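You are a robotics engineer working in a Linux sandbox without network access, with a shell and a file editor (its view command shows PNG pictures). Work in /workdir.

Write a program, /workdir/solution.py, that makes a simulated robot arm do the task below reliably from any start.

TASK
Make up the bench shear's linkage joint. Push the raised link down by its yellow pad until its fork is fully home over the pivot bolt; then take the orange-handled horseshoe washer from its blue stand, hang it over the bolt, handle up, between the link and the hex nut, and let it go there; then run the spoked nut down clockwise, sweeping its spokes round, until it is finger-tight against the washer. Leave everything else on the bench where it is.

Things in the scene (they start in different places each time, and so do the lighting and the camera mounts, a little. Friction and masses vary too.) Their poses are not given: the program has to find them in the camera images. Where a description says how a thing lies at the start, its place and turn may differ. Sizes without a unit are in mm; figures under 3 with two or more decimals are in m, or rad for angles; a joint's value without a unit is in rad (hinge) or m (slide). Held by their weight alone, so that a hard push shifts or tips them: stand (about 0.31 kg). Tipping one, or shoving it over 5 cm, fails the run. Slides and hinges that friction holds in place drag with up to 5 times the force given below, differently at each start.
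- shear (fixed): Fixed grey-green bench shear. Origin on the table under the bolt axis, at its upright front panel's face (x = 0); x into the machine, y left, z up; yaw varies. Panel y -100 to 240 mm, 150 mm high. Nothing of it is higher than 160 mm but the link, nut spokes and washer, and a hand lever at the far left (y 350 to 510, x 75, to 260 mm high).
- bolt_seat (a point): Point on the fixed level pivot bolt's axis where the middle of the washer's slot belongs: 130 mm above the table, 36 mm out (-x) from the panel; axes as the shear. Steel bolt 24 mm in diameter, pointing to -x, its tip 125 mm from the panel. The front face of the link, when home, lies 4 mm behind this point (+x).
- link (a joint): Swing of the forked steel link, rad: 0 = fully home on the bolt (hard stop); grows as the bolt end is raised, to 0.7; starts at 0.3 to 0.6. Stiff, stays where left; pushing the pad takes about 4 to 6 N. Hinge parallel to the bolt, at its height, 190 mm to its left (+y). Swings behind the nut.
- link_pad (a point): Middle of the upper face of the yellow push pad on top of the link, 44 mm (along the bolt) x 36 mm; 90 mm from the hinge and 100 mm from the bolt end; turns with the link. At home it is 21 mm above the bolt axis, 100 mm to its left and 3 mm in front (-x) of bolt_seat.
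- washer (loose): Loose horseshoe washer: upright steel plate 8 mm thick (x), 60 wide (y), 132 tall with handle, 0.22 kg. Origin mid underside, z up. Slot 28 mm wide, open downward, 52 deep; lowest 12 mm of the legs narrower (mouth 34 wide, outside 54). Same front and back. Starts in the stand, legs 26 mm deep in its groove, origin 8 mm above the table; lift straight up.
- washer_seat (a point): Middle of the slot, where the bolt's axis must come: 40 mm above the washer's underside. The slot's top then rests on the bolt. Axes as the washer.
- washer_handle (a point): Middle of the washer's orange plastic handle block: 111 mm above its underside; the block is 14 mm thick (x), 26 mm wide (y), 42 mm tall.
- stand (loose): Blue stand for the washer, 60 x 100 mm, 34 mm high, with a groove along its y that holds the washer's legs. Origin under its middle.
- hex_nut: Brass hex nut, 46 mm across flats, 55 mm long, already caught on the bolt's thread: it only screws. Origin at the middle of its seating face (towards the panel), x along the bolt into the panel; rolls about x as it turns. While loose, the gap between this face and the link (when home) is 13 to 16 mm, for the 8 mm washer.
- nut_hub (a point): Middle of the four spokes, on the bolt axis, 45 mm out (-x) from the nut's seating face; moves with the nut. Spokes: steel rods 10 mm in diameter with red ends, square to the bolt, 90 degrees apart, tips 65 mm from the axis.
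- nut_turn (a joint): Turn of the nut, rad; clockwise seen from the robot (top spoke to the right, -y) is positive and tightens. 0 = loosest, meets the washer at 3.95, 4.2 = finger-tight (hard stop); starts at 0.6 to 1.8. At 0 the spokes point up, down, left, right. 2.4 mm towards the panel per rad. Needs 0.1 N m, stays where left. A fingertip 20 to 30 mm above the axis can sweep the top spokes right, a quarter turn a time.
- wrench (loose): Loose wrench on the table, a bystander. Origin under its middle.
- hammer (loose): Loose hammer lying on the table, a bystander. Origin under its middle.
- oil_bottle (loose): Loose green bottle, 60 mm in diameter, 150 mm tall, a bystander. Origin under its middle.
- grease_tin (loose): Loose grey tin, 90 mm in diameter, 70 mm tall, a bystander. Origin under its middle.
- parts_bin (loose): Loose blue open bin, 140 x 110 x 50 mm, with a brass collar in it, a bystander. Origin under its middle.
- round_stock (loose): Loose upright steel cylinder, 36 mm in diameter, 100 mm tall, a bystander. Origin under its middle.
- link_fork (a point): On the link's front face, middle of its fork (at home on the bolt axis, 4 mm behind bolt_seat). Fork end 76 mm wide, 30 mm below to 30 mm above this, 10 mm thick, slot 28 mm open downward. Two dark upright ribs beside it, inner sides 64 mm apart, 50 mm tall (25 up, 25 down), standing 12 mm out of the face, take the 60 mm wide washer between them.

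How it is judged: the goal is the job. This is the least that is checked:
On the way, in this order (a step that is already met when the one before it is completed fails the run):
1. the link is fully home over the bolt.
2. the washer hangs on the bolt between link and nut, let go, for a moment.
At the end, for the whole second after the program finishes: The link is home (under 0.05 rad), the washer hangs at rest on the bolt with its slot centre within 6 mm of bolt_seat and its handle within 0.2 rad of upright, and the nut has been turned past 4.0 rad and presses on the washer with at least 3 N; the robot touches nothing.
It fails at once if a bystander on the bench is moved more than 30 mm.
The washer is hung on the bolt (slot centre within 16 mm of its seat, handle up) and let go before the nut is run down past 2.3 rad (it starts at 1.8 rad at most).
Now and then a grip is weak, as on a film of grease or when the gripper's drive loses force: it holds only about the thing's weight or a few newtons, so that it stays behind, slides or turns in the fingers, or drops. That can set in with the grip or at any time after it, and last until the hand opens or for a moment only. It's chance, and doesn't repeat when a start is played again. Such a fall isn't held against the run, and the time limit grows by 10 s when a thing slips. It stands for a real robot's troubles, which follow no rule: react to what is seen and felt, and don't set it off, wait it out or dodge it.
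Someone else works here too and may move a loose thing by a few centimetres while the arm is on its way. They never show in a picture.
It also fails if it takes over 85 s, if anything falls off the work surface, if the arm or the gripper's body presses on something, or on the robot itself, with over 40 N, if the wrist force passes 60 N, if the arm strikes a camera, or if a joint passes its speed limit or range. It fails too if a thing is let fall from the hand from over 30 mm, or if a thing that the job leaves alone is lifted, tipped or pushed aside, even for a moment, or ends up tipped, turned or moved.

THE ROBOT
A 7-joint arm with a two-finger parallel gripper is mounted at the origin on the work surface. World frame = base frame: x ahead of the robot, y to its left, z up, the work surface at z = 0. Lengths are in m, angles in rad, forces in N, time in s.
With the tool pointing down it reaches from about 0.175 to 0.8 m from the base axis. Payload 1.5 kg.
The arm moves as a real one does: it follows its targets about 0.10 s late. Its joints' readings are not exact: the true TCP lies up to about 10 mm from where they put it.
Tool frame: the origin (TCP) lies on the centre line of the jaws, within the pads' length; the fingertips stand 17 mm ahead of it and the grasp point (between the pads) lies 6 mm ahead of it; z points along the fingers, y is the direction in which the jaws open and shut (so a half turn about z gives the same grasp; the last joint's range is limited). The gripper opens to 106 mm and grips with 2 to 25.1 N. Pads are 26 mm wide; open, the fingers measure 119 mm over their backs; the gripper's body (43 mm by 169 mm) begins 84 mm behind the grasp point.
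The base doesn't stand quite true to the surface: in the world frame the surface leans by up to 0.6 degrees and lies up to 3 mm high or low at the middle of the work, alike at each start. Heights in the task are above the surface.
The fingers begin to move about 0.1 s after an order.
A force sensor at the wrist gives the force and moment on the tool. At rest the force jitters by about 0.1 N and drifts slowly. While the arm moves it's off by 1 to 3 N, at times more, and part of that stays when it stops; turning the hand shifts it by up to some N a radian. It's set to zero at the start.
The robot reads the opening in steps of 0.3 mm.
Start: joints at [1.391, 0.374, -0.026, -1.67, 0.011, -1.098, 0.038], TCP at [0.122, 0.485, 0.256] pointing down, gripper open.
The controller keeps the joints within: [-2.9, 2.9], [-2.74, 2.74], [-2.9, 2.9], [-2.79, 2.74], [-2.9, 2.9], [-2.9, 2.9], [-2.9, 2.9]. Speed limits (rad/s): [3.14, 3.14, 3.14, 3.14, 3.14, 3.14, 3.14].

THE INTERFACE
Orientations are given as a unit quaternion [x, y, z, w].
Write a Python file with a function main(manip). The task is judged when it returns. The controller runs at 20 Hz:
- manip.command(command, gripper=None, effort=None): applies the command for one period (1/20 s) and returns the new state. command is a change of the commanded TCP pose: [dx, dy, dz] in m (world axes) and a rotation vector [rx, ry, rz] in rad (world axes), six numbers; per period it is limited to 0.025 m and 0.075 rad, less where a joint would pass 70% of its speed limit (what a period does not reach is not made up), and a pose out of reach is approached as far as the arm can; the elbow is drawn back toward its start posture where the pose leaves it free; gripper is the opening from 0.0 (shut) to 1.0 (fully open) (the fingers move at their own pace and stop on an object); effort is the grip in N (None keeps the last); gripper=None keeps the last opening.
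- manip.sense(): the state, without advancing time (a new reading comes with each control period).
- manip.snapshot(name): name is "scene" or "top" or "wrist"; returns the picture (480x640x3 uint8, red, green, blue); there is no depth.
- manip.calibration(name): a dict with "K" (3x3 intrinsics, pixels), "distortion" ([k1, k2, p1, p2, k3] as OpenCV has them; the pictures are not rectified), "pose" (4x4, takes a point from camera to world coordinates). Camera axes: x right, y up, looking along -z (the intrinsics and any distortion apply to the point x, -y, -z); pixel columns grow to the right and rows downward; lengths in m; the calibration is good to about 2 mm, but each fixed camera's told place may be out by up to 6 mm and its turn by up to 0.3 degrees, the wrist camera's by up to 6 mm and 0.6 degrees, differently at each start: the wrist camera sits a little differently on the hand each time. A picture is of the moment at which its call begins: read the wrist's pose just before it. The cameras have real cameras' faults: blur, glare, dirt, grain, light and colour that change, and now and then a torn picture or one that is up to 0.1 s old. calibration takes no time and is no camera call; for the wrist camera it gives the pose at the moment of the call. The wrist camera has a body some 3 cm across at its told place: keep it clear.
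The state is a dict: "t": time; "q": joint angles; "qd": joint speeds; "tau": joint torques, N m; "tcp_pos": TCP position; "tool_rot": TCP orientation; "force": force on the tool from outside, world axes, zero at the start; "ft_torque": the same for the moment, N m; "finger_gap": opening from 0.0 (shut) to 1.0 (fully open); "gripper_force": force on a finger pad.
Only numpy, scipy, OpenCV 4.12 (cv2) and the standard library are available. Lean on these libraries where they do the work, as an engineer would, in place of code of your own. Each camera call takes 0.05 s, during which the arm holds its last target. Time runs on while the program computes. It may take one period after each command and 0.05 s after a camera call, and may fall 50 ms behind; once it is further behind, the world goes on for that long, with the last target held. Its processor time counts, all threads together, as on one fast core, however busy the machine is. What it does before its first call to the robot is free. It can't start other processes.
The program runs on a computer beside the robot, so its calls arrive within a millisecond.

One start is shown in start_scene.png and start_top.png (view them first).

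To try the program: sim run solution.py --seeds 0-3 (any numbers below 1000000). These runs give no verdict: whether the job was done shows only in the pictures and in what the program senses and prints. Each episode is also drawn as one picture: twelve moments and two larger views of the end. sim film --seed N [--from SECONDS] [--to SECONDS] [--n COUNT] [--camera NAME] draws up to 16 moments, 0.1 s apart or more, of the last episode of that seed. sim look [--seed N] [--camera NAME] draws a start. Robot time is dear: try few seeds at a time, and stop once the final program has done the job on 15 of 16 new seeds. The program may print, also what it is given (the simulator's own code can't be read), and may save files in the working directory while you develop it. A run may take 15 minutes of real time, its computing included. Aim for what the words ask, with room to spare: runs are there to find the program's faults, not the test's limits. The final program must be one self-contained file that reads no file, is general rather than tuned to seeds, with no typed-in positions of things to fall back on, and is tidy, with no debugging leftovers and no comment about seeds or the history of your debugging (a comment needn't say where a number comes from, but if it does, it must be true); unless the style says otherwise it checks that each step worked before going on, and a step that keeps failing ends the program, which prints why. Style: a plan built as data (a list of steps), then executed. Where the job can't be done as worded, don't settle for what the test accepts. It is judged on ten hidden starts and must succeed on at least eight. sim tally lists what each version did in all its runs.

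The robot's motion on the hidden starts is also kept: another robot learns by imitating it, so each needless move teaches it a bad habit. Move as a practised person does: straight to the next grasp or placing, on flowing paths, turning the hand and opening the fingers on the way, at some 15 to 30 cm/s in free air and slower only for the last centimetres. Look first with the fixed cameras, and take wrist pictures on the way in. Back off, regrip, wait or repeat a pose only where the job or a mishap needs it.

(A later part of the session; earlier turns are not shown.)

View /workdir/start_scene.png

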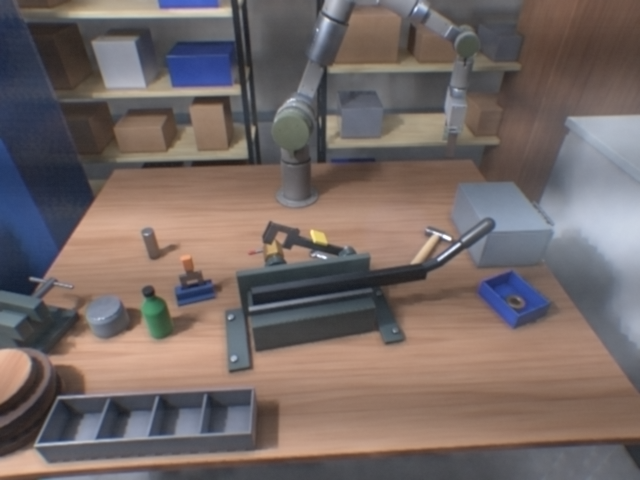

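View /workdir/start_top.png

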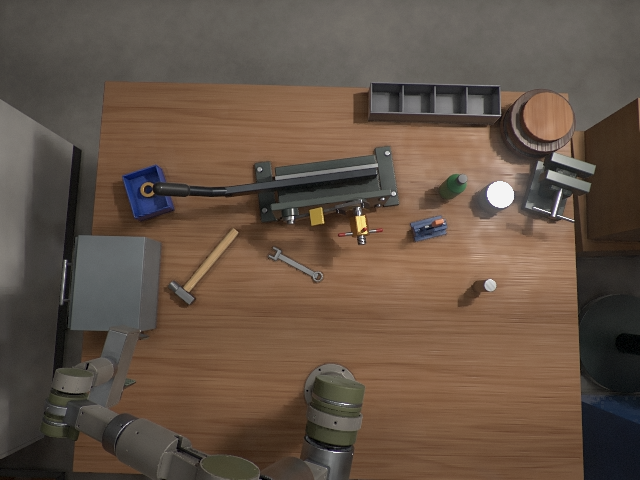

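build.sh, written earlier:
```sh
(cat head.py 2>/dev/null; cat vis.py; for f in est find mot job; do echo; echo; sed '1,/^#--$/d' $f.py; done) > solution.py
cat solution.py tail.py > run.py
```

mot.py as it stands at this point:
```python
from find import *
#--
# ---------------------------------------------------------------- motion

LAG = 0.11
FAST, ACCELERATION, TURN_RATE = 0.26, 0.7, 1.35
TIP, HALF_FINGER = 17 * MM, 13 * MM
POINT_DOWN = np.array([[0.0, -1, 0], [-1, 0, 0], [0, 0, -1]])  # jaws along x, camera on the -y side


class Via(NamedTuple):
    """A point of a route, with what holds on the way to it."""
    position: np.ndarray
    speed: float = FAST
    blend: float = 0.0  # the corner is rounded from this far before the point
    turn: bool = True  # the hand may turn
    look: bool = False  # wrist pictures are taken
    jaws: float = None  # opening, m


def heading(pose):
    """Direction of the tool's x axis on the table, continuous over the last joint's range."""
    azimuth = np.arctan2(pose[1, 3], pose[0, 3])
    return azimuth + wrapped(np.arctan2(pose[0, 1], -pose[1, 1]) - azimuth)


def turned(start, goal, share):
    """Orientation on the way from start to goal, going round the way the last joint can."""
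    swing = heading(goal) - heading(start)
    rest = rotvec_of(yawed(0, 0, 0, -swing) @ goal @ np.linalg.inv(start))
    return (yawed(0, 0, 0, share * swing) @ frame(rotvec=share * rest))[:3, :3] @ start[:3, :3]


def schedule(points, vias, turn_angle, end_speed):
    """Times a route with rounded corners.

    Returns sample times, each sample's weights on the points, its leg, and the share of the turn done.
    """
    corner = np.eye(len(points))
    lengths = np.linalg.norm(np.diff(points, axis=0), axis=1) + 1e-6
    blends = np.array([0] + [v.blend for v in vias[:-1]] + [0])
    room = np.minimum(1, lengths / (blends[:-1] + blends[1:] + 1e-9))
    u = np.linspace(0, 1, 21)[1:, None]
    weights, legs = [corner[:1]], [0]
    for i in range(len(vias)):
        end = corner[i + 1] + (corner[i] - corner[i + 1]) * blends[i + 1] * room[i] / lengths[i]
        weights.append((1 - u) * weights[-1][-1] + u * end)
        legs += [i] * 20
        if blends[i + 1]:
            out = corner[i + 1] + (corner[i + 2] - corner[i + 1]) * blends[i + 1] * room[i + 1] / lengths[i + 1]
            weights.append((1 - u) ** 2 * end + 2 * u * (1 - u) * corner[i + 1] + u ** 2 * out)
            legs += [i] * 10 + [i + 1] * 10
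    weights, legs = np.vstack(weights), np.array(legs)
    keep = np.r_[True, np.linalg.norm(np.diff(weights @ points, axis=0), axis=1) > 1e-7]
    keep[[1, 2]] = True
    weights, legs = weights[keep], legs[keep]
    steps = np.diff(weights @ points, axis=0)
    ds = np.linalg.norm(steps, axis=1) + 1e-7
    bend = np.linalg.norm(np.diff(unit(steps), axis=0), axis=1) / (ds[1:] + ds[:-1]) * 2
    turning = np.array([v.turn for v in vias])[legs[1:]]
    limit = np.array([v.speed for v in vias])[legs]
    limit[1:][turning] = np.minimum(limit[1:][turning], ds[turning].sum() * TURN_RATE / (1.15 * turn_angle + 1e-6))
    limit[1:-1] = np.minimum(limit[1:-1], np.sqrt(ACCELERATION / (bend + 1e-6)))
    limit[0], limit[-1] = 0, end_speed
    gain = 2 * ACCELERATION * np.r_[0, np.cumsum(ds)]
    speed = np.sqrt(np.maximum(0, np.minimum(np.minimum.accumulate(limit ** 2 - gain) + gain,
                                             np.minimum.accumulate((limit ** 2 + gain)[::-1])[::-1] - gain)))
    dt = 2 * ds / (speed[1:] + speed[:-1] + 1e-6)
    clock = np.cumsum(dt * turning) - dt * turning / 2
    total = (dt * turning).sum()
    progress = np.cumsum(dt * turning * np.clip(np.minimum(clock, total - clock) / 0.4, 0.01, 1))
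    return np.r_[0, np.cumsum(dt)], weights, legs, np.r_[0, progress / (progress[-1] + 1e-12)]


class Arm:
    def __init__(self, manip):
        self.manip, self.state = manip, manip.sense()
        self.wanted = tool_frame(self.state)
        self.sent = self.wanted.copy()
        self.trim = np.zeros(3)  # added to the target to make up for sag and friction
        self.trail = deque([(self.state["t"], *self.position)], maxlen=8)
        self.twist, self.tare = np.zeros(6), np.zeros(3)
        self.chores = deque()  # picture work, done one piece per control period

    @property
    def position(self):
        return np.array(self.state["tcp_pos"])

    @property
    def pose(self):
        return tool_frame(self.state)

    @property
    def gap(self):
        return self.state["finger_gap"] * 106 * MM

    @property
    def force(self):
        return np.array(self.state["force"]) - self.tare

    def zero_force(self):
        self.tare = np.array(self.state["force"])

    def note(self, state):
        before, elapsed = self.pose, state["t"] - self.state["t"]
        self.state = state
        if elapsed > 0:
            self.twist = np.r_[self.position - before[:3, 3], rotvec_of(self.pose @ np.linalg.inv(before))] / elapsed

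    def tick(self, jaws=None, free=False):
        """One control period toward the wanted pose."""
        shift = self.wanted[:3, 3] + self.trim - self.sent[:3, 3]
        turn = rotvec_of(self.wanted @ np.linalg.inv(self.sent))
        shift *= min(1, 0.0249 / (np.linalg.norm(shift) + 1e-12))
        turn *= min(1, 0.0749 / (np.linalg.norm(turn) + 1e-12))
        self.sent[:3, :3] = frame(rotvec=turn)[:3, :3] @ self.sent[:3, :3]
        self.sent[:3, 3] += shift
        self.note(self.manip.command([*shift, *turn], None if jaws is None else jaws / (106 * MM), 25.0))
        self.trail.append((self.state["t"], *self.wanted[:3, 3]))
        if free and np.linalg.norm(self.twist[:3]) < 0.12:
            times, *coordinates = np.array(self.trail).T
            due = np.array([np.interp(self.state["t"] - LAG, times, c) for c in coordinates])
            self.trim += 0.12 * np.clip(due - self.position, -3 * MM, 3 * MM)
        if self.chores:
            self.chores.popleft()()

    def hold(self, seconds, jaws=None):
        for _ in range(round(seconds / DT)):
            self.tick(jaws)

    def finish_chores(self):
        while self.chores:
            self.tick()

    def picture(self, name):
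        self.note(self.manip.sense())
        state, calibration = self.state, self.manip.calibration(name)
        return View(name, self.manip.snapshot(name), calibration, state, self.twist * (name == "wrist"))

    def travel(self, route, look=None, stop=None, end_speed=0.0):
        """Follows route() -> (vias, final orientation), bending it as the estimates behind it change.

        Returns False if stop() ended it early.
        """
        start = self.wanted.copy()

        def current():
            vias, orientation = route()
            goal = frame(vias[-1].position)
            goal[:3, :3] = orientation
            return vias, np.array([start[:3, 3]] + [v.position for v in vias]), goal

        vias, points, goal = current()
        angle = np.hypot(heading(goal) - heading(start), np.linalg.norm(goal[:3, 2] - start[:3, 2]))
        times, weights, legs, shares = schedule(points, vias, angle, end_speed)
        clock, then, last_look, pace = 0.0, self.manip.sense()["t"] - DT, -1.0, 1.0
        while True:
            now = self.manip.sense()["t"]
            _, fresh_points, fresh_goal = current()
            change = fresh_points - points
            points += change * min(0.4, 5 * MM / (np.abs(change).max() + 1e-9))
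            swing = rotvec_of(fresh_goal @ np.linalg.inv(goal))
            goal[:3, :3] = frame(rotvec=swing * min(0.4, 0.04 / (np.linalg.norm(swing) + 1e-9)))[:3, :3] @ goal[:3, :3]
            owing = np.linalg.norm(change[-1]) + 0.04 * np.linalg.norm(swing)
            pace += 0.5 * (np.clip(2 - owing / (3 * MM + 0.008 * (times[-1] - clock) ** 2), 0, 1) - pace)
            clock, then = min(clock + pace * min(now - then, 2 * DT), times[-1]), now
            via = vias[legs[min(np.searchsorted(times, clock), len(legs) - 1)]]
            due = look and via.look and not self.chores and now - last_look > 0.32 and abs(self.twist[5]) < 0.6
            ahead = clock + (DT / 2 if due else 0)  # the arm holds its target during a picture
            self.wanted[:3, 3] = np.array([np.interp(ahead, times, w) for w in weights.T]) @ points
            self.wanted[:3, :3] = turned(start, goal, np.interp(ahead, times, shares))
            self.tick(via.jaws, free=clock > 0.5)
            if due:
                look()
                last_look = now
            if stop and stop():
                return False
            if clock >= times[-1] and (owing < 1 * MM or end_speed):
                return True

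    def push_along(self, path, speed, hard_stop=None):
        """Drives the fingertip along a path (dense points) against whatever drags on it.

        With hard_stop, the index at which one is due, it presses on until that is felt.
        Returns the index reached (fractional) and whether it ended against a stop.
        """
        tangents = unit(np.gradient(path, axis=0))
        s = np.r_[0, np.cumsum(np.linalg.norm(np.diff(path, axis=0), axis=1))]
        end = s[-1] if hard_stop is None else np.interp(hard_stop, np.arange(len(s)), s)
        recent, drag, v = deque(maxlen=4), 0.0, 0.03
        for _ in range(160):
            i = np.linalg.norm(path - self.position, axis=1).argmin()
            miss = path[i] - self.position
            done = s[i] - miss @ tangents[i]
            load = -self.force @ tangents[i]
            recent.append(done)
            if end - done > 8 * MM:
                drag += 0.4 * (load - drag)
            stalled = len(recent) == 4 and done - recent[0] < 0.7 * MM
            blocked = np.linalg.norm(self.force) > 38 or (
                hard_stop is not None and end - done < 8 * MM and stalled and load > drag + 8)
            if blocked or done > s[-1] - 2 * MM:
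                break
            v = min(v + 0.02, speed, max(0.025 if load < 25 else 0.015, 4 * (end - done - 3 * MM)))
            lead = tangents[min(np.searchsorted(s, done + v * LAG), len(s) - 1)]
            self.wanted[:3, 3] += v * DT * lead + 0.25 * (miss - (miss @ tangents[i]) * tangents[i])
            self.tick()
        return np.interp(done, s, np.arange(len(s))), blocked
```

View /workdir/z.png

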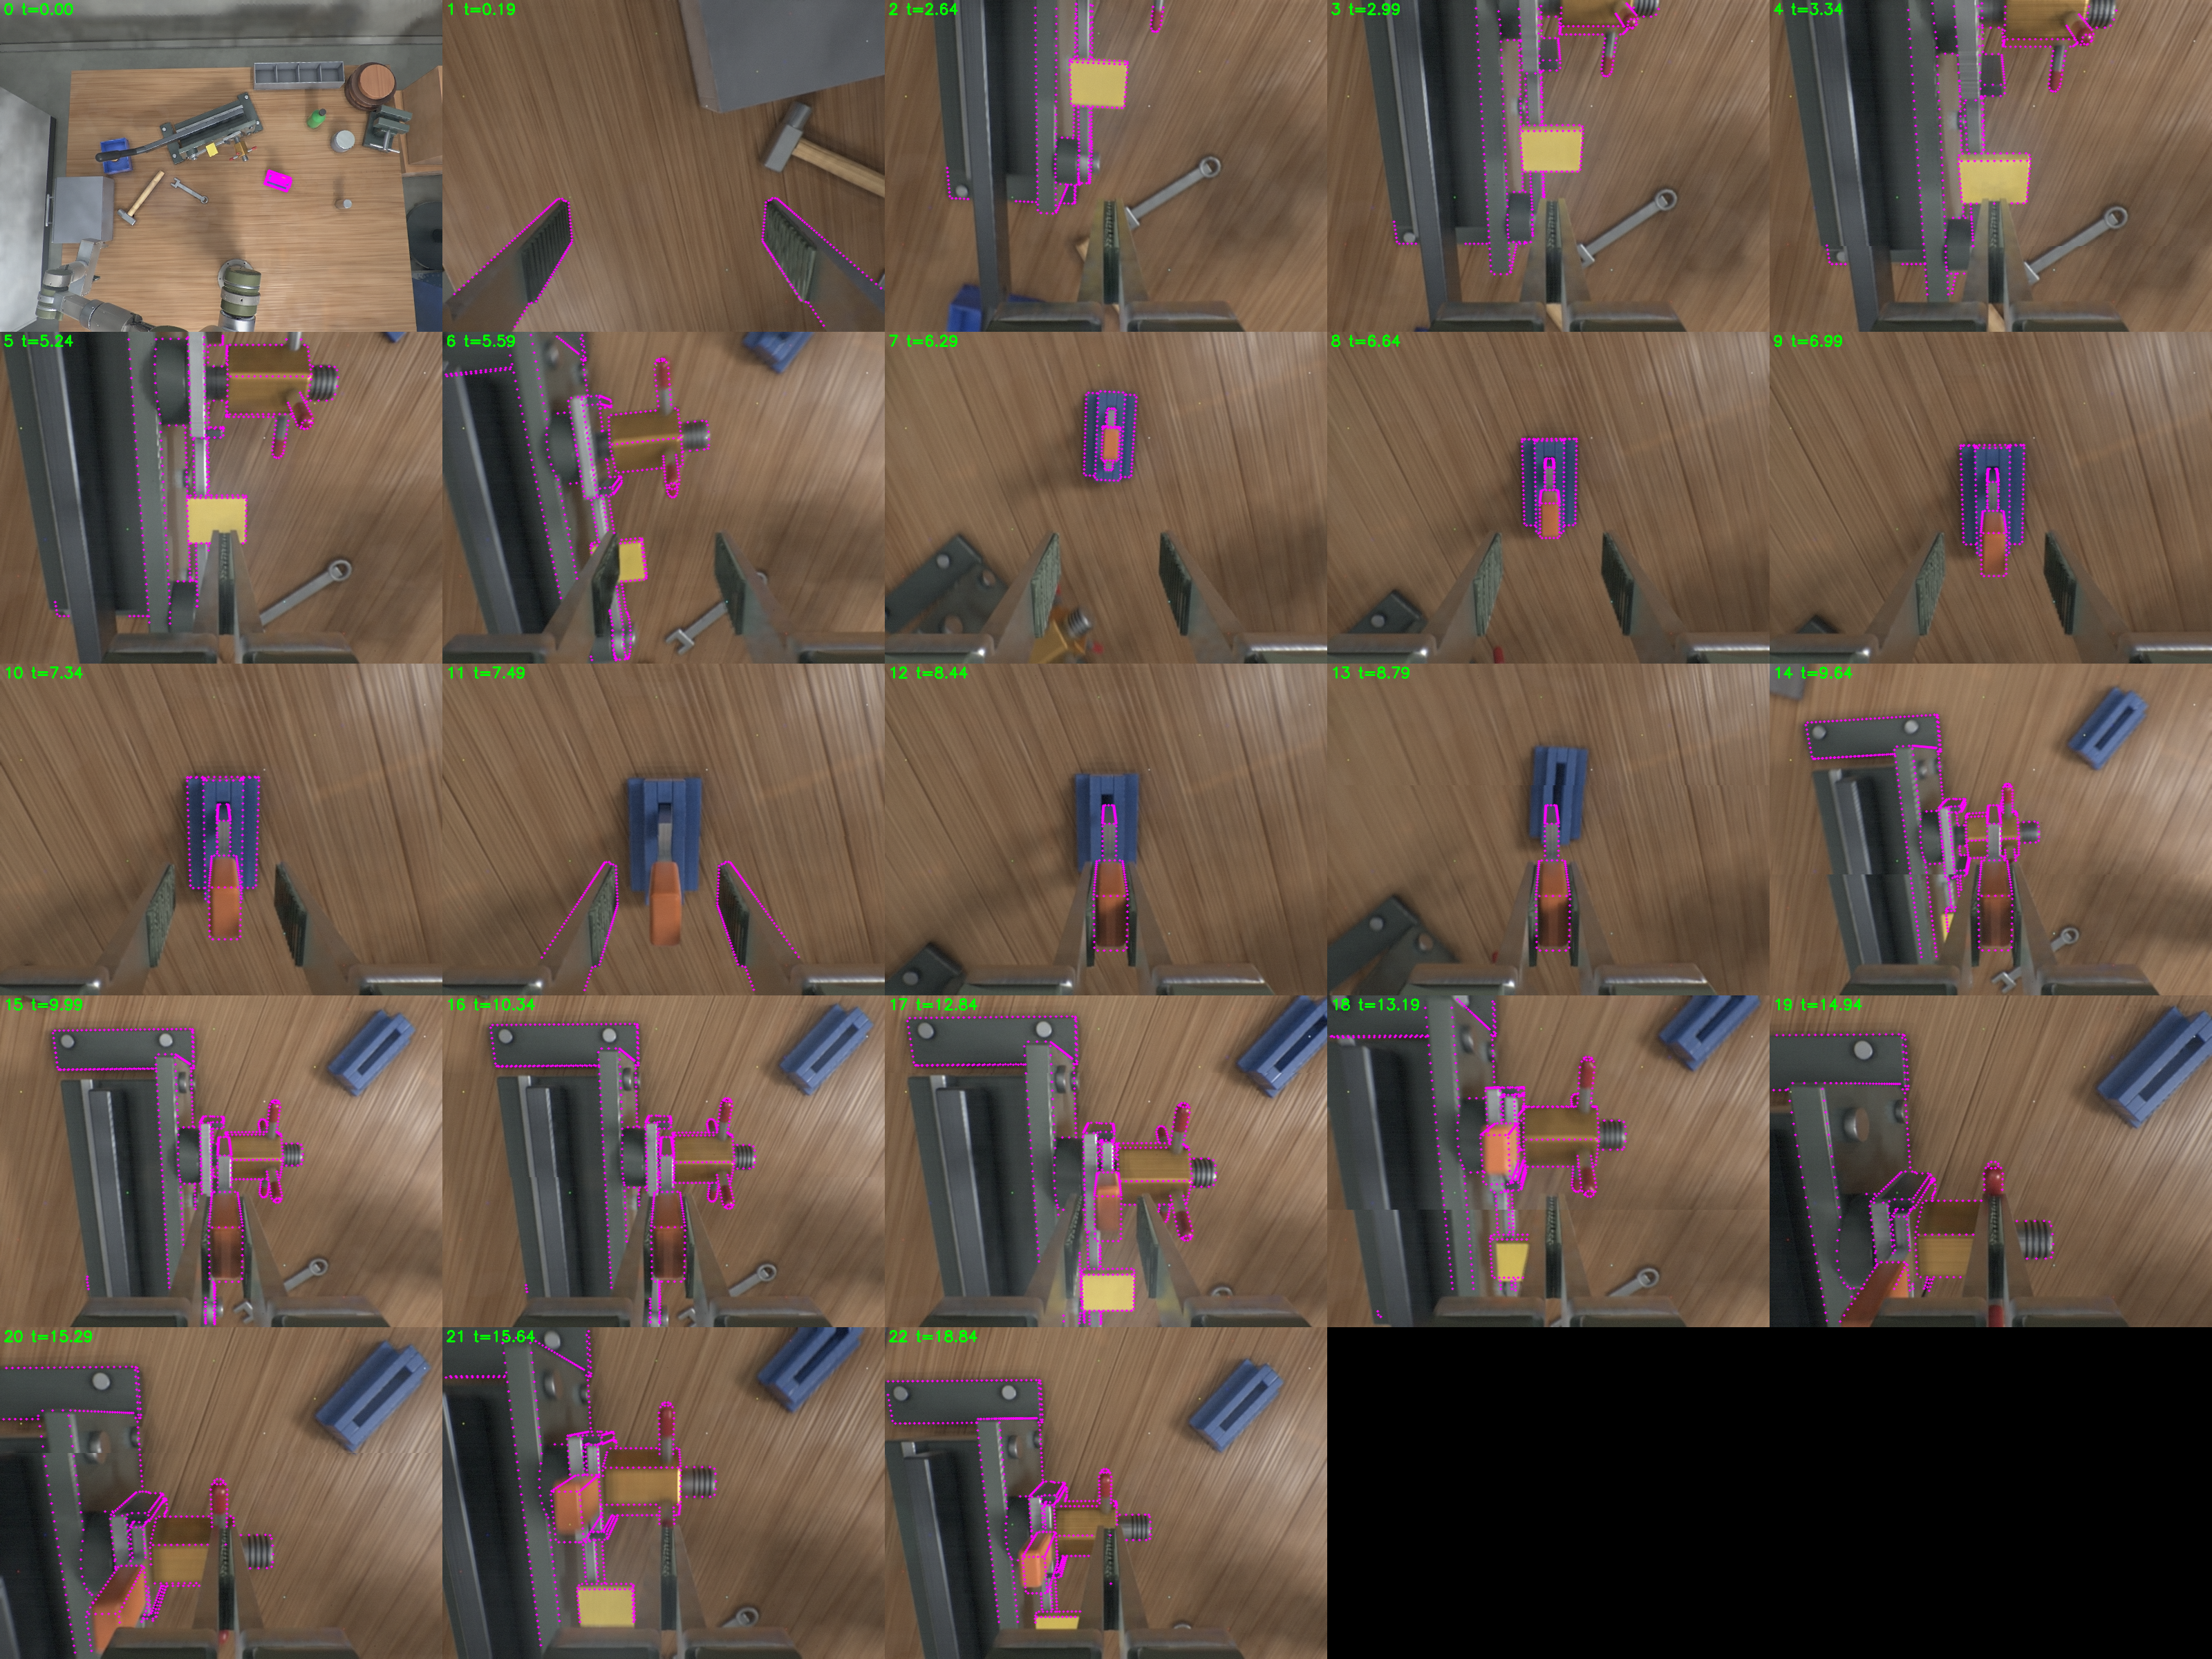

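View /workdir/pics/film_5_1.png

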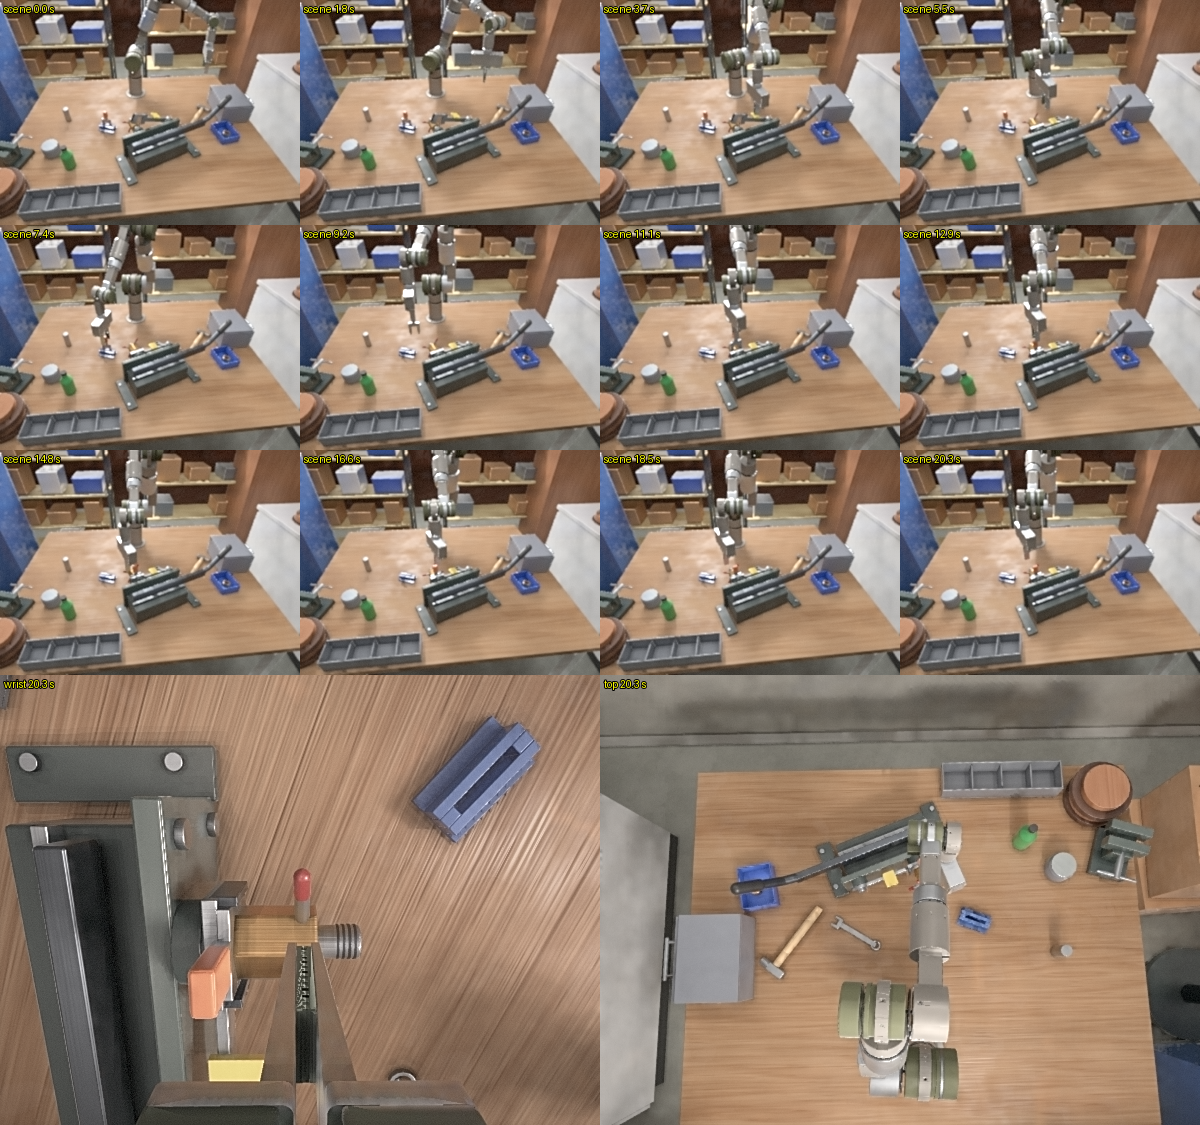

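```bash
cd /workdir; python3 - <<'E'
s=open('mot.py').read()
s=s.replace('''            stalled = len(recent) == 4 and done - recent[0] < 0.7 * MM
            blocked = np.linalg.norm(self.force) > 38 or (
                hard_stop is not None and end - done < 8 * MM and stalled and load > drag + 8)
''','''            stalled = len(recent) == 3 and done - recent[0] < 1.1 * MM
            blocked = np.linalg.norm(self.force) > 40 or (
                hard_stop is not None and end - done < 6 * MM and stalled and load > drag + 9)
''').replace("deque(maxlen=4), 0.0","deque(maxlen=3), 0.0")
s=s.replace("        return np.interp(done, s","        self.wanted[:3, 3] = self.position\n        return np.interp(done, s")
open('mot.py','w').write(s)
E
sh build.sh; sim run run.py --seeds 2-7
```

```text
seed 2: ran (22.46 s, 0.11 s of it while the program computed)
  peaks (forces smoothed over 0.04 s; joint_speed as a share of its limit): {'wrist_N': 20.27, 'joint_speed': 0.29}
  printed:
    LOG r7113416
    survey 0.0
    push_link 0.1583
    link pushed to -0.007 rad with 20 N
    grasp_washer 4.8083
    in hand [ 0.0001 -0.0004 -0.0015] [-0.0001  0.0008  0.0002] 0.013848612945838838 [-0.2131 -0.0293 -0.2957]
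    carry_washer 9.5083
    hang_washer 13.1583
    washer stopped at [-0.039   0.0003  0.0881] [-1.6965  0.9659  4.3921]
    run_nut 15.2583
    nut swept to 2.638 rad with 3 N False
    nut swept to 4.244 rad with 16 N True
    withdraw 20.1583
    end [-0.0019  4.2366] [-0.0386  0.0001  0.0899]
seed 3: ran (20.72 s, 0.12 s of it while the program computed)
  peaks (forces smoothed over 0.04 s; joint_speed as a share of its limit): {'wrist_N': 23.29, 'joint_speed': 0.26}
  printed:
    LOG r7113458
    survey 0.0
    push_link 0.175
    link pushed to 0.003 rad with 25 N
    grasp_washer 4.675
    in hand [-0.0002 -0.0002 -0.0017] [0.0009 0.0042 0.0063] 0.013848612945838838 [0.0668 0.5272 1.031 ]
    carry_washer 8.475
    hang_washer 11.225
    washer stopped at [-0.0395 -0.0001  0.09  ] [-0.3287  0.3347  4.478 ]
    run_nut 13.175
    nut swept to 2.637 rad with 3 N False
    nut swept to 4.267 rad with 22 N True
    withdraw 18.425
    end [-0.0012  4.2807] [-0.0398 -0.0017  0.0898]
seed 4: ran (21.97 s, 0.07 s of it while the program computed)
  peaks (forces smoothed over 0.04 s; joint_speed as a share of its limit): {'wrist_N': 22.1, 'joint_speed': 0.31}
  printed:
    LOG r7113327
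    survey 0.0
    push_link 0.125
    link pushed to 0.012 rad with 22 N
    grasp_washer 4.825
    in hand [ 0.0001 -0.0004 -0.002 ] [-0.0006  0.0032  0.0018] 0.013848612945838838 [-0.3764 -0.1048 -0.3314]
    carry_washer 9.125
    hang_washer 12.325
    washer stopped at [-0.0391 -0.0001  0.0872] [-0.4993 -0.1809  4.4303]
    run_nut 14.425
    nut swept to 2.653 rad with 4 N False
    nut swept to 4.261 rad with 20 N True
    withdraw 19.675
    end [0.002  4.2561] [-0.039  -0.001   0.0899]
seed 5: ran (21.67 s, 0.07 s of it while the program computed)
  peaks (forces smoothed over 0.04 s; joint_speed as a share of its limit): {'wrist_N': 19.58, 'joint_speed': 0.35}
  printed:
    LOG r7113282
    survey 0.0
    push_link 0.1167
    link pushed to 0.006 rad with 19 N
    grasp_washer 4.5167
    in hand [ 0.0001 -0.0001 -0.0016] [0.0002 0.002  0.0014] 0.013848612945838838 [0.1576 0.3357 0.7446]
    carry_washer 8.8667
    hang_washer 12.1167
    washer stopped at [-0.0389 -0.0004  0.0894] [-2.256   0.4169  7.6086]
    run_nut 14.1667
    nut swept to 2.637 rad with 4 N False
    nut swept to 4.234 rad with 18 N True
    withdraw 19.3667
    end [0.0002 4.1628] [-0.0395 -0.0015  0.0898]
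seed 6: ran (20.45 s, 0.15 s of it while the program computed)
  peaks (forces smoothed over 0.04 s; joint_speed as a share of its limit): {'wrist_N': 23.67, 'joint_speed': 0.23}
  printed:
    LOG r7195845
    survey 0.0
    push_link 0.2
    link pushed to -0.017 rad with 21 N
    grasp_washer 5.05
    in hand [-0.0006  0.0001 -0.0011] [-0.0001  0.0011  0.0059] 0.013848612945838838 [-1.1521  0.9028  0.5038]
    carry_washer 8.55
    hang_washer 11.0
    washer stopped at [-0.0393 -0.0001  0.0864] [-0.9535  0.576   6.3996]
    run_nut 13.1
    nut swept to 2.633 rad with 3 N False
    nut swept to 4.295 rad with 22 N True
    withdraw 18.15
    end [-0.0015  4.2673] [-0.0398 -0.0011  0.0899]
seed 7: ran (19.64 s, 0.14 s of it while the program computed)
  peaks (forces smoothed over 0.04 s; joint_speed as a share of its limit): {'wrist_N': 19.77, 'joint_speed': 0.28}
  printed:
    LOG r7204439
    survey 0.0
    push_link 0.1917
    link pushed to 0.021 rad with 19 N
    grasp_washer 4.6917
    in hand [ 0.0005 -0.0001 -0.0023] [-0.0007 -0.0019 -0.0017] 0.013848612945838838 [ 0.6546 -0.0856  0.7525]
    carry_washer 7.7917
    hang_washer 10.1917
    washer stopped at [-0.0396 -0.0008  0.0868] [-0.6144  0.4839  4.3351]
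    run_nut 12.2917
    nut swept to 2.641 rad with 3 N False
    nut swept to 4.232 rad with 17 N True
    withdraw 17.3417
    end [0.0007 4.2485] [-0.0398 -0.0003  0.0899]
seed 2 drawn, picture: /workdir/pics/film_11_2.png
seed 3 drawn, picture: /workdir/pics/film_11_3.png
seed 4 drawn, picture: /workdir/pics/film_11_4.png
seed 5 drawn, picture: /workdir/pics/film_11_5.png
seed 6 drawn, picture: /workdir/pics/film_11_6.png
seed 7 drawn, picture: /workdir/pics/film_11_7.png
6 run
```

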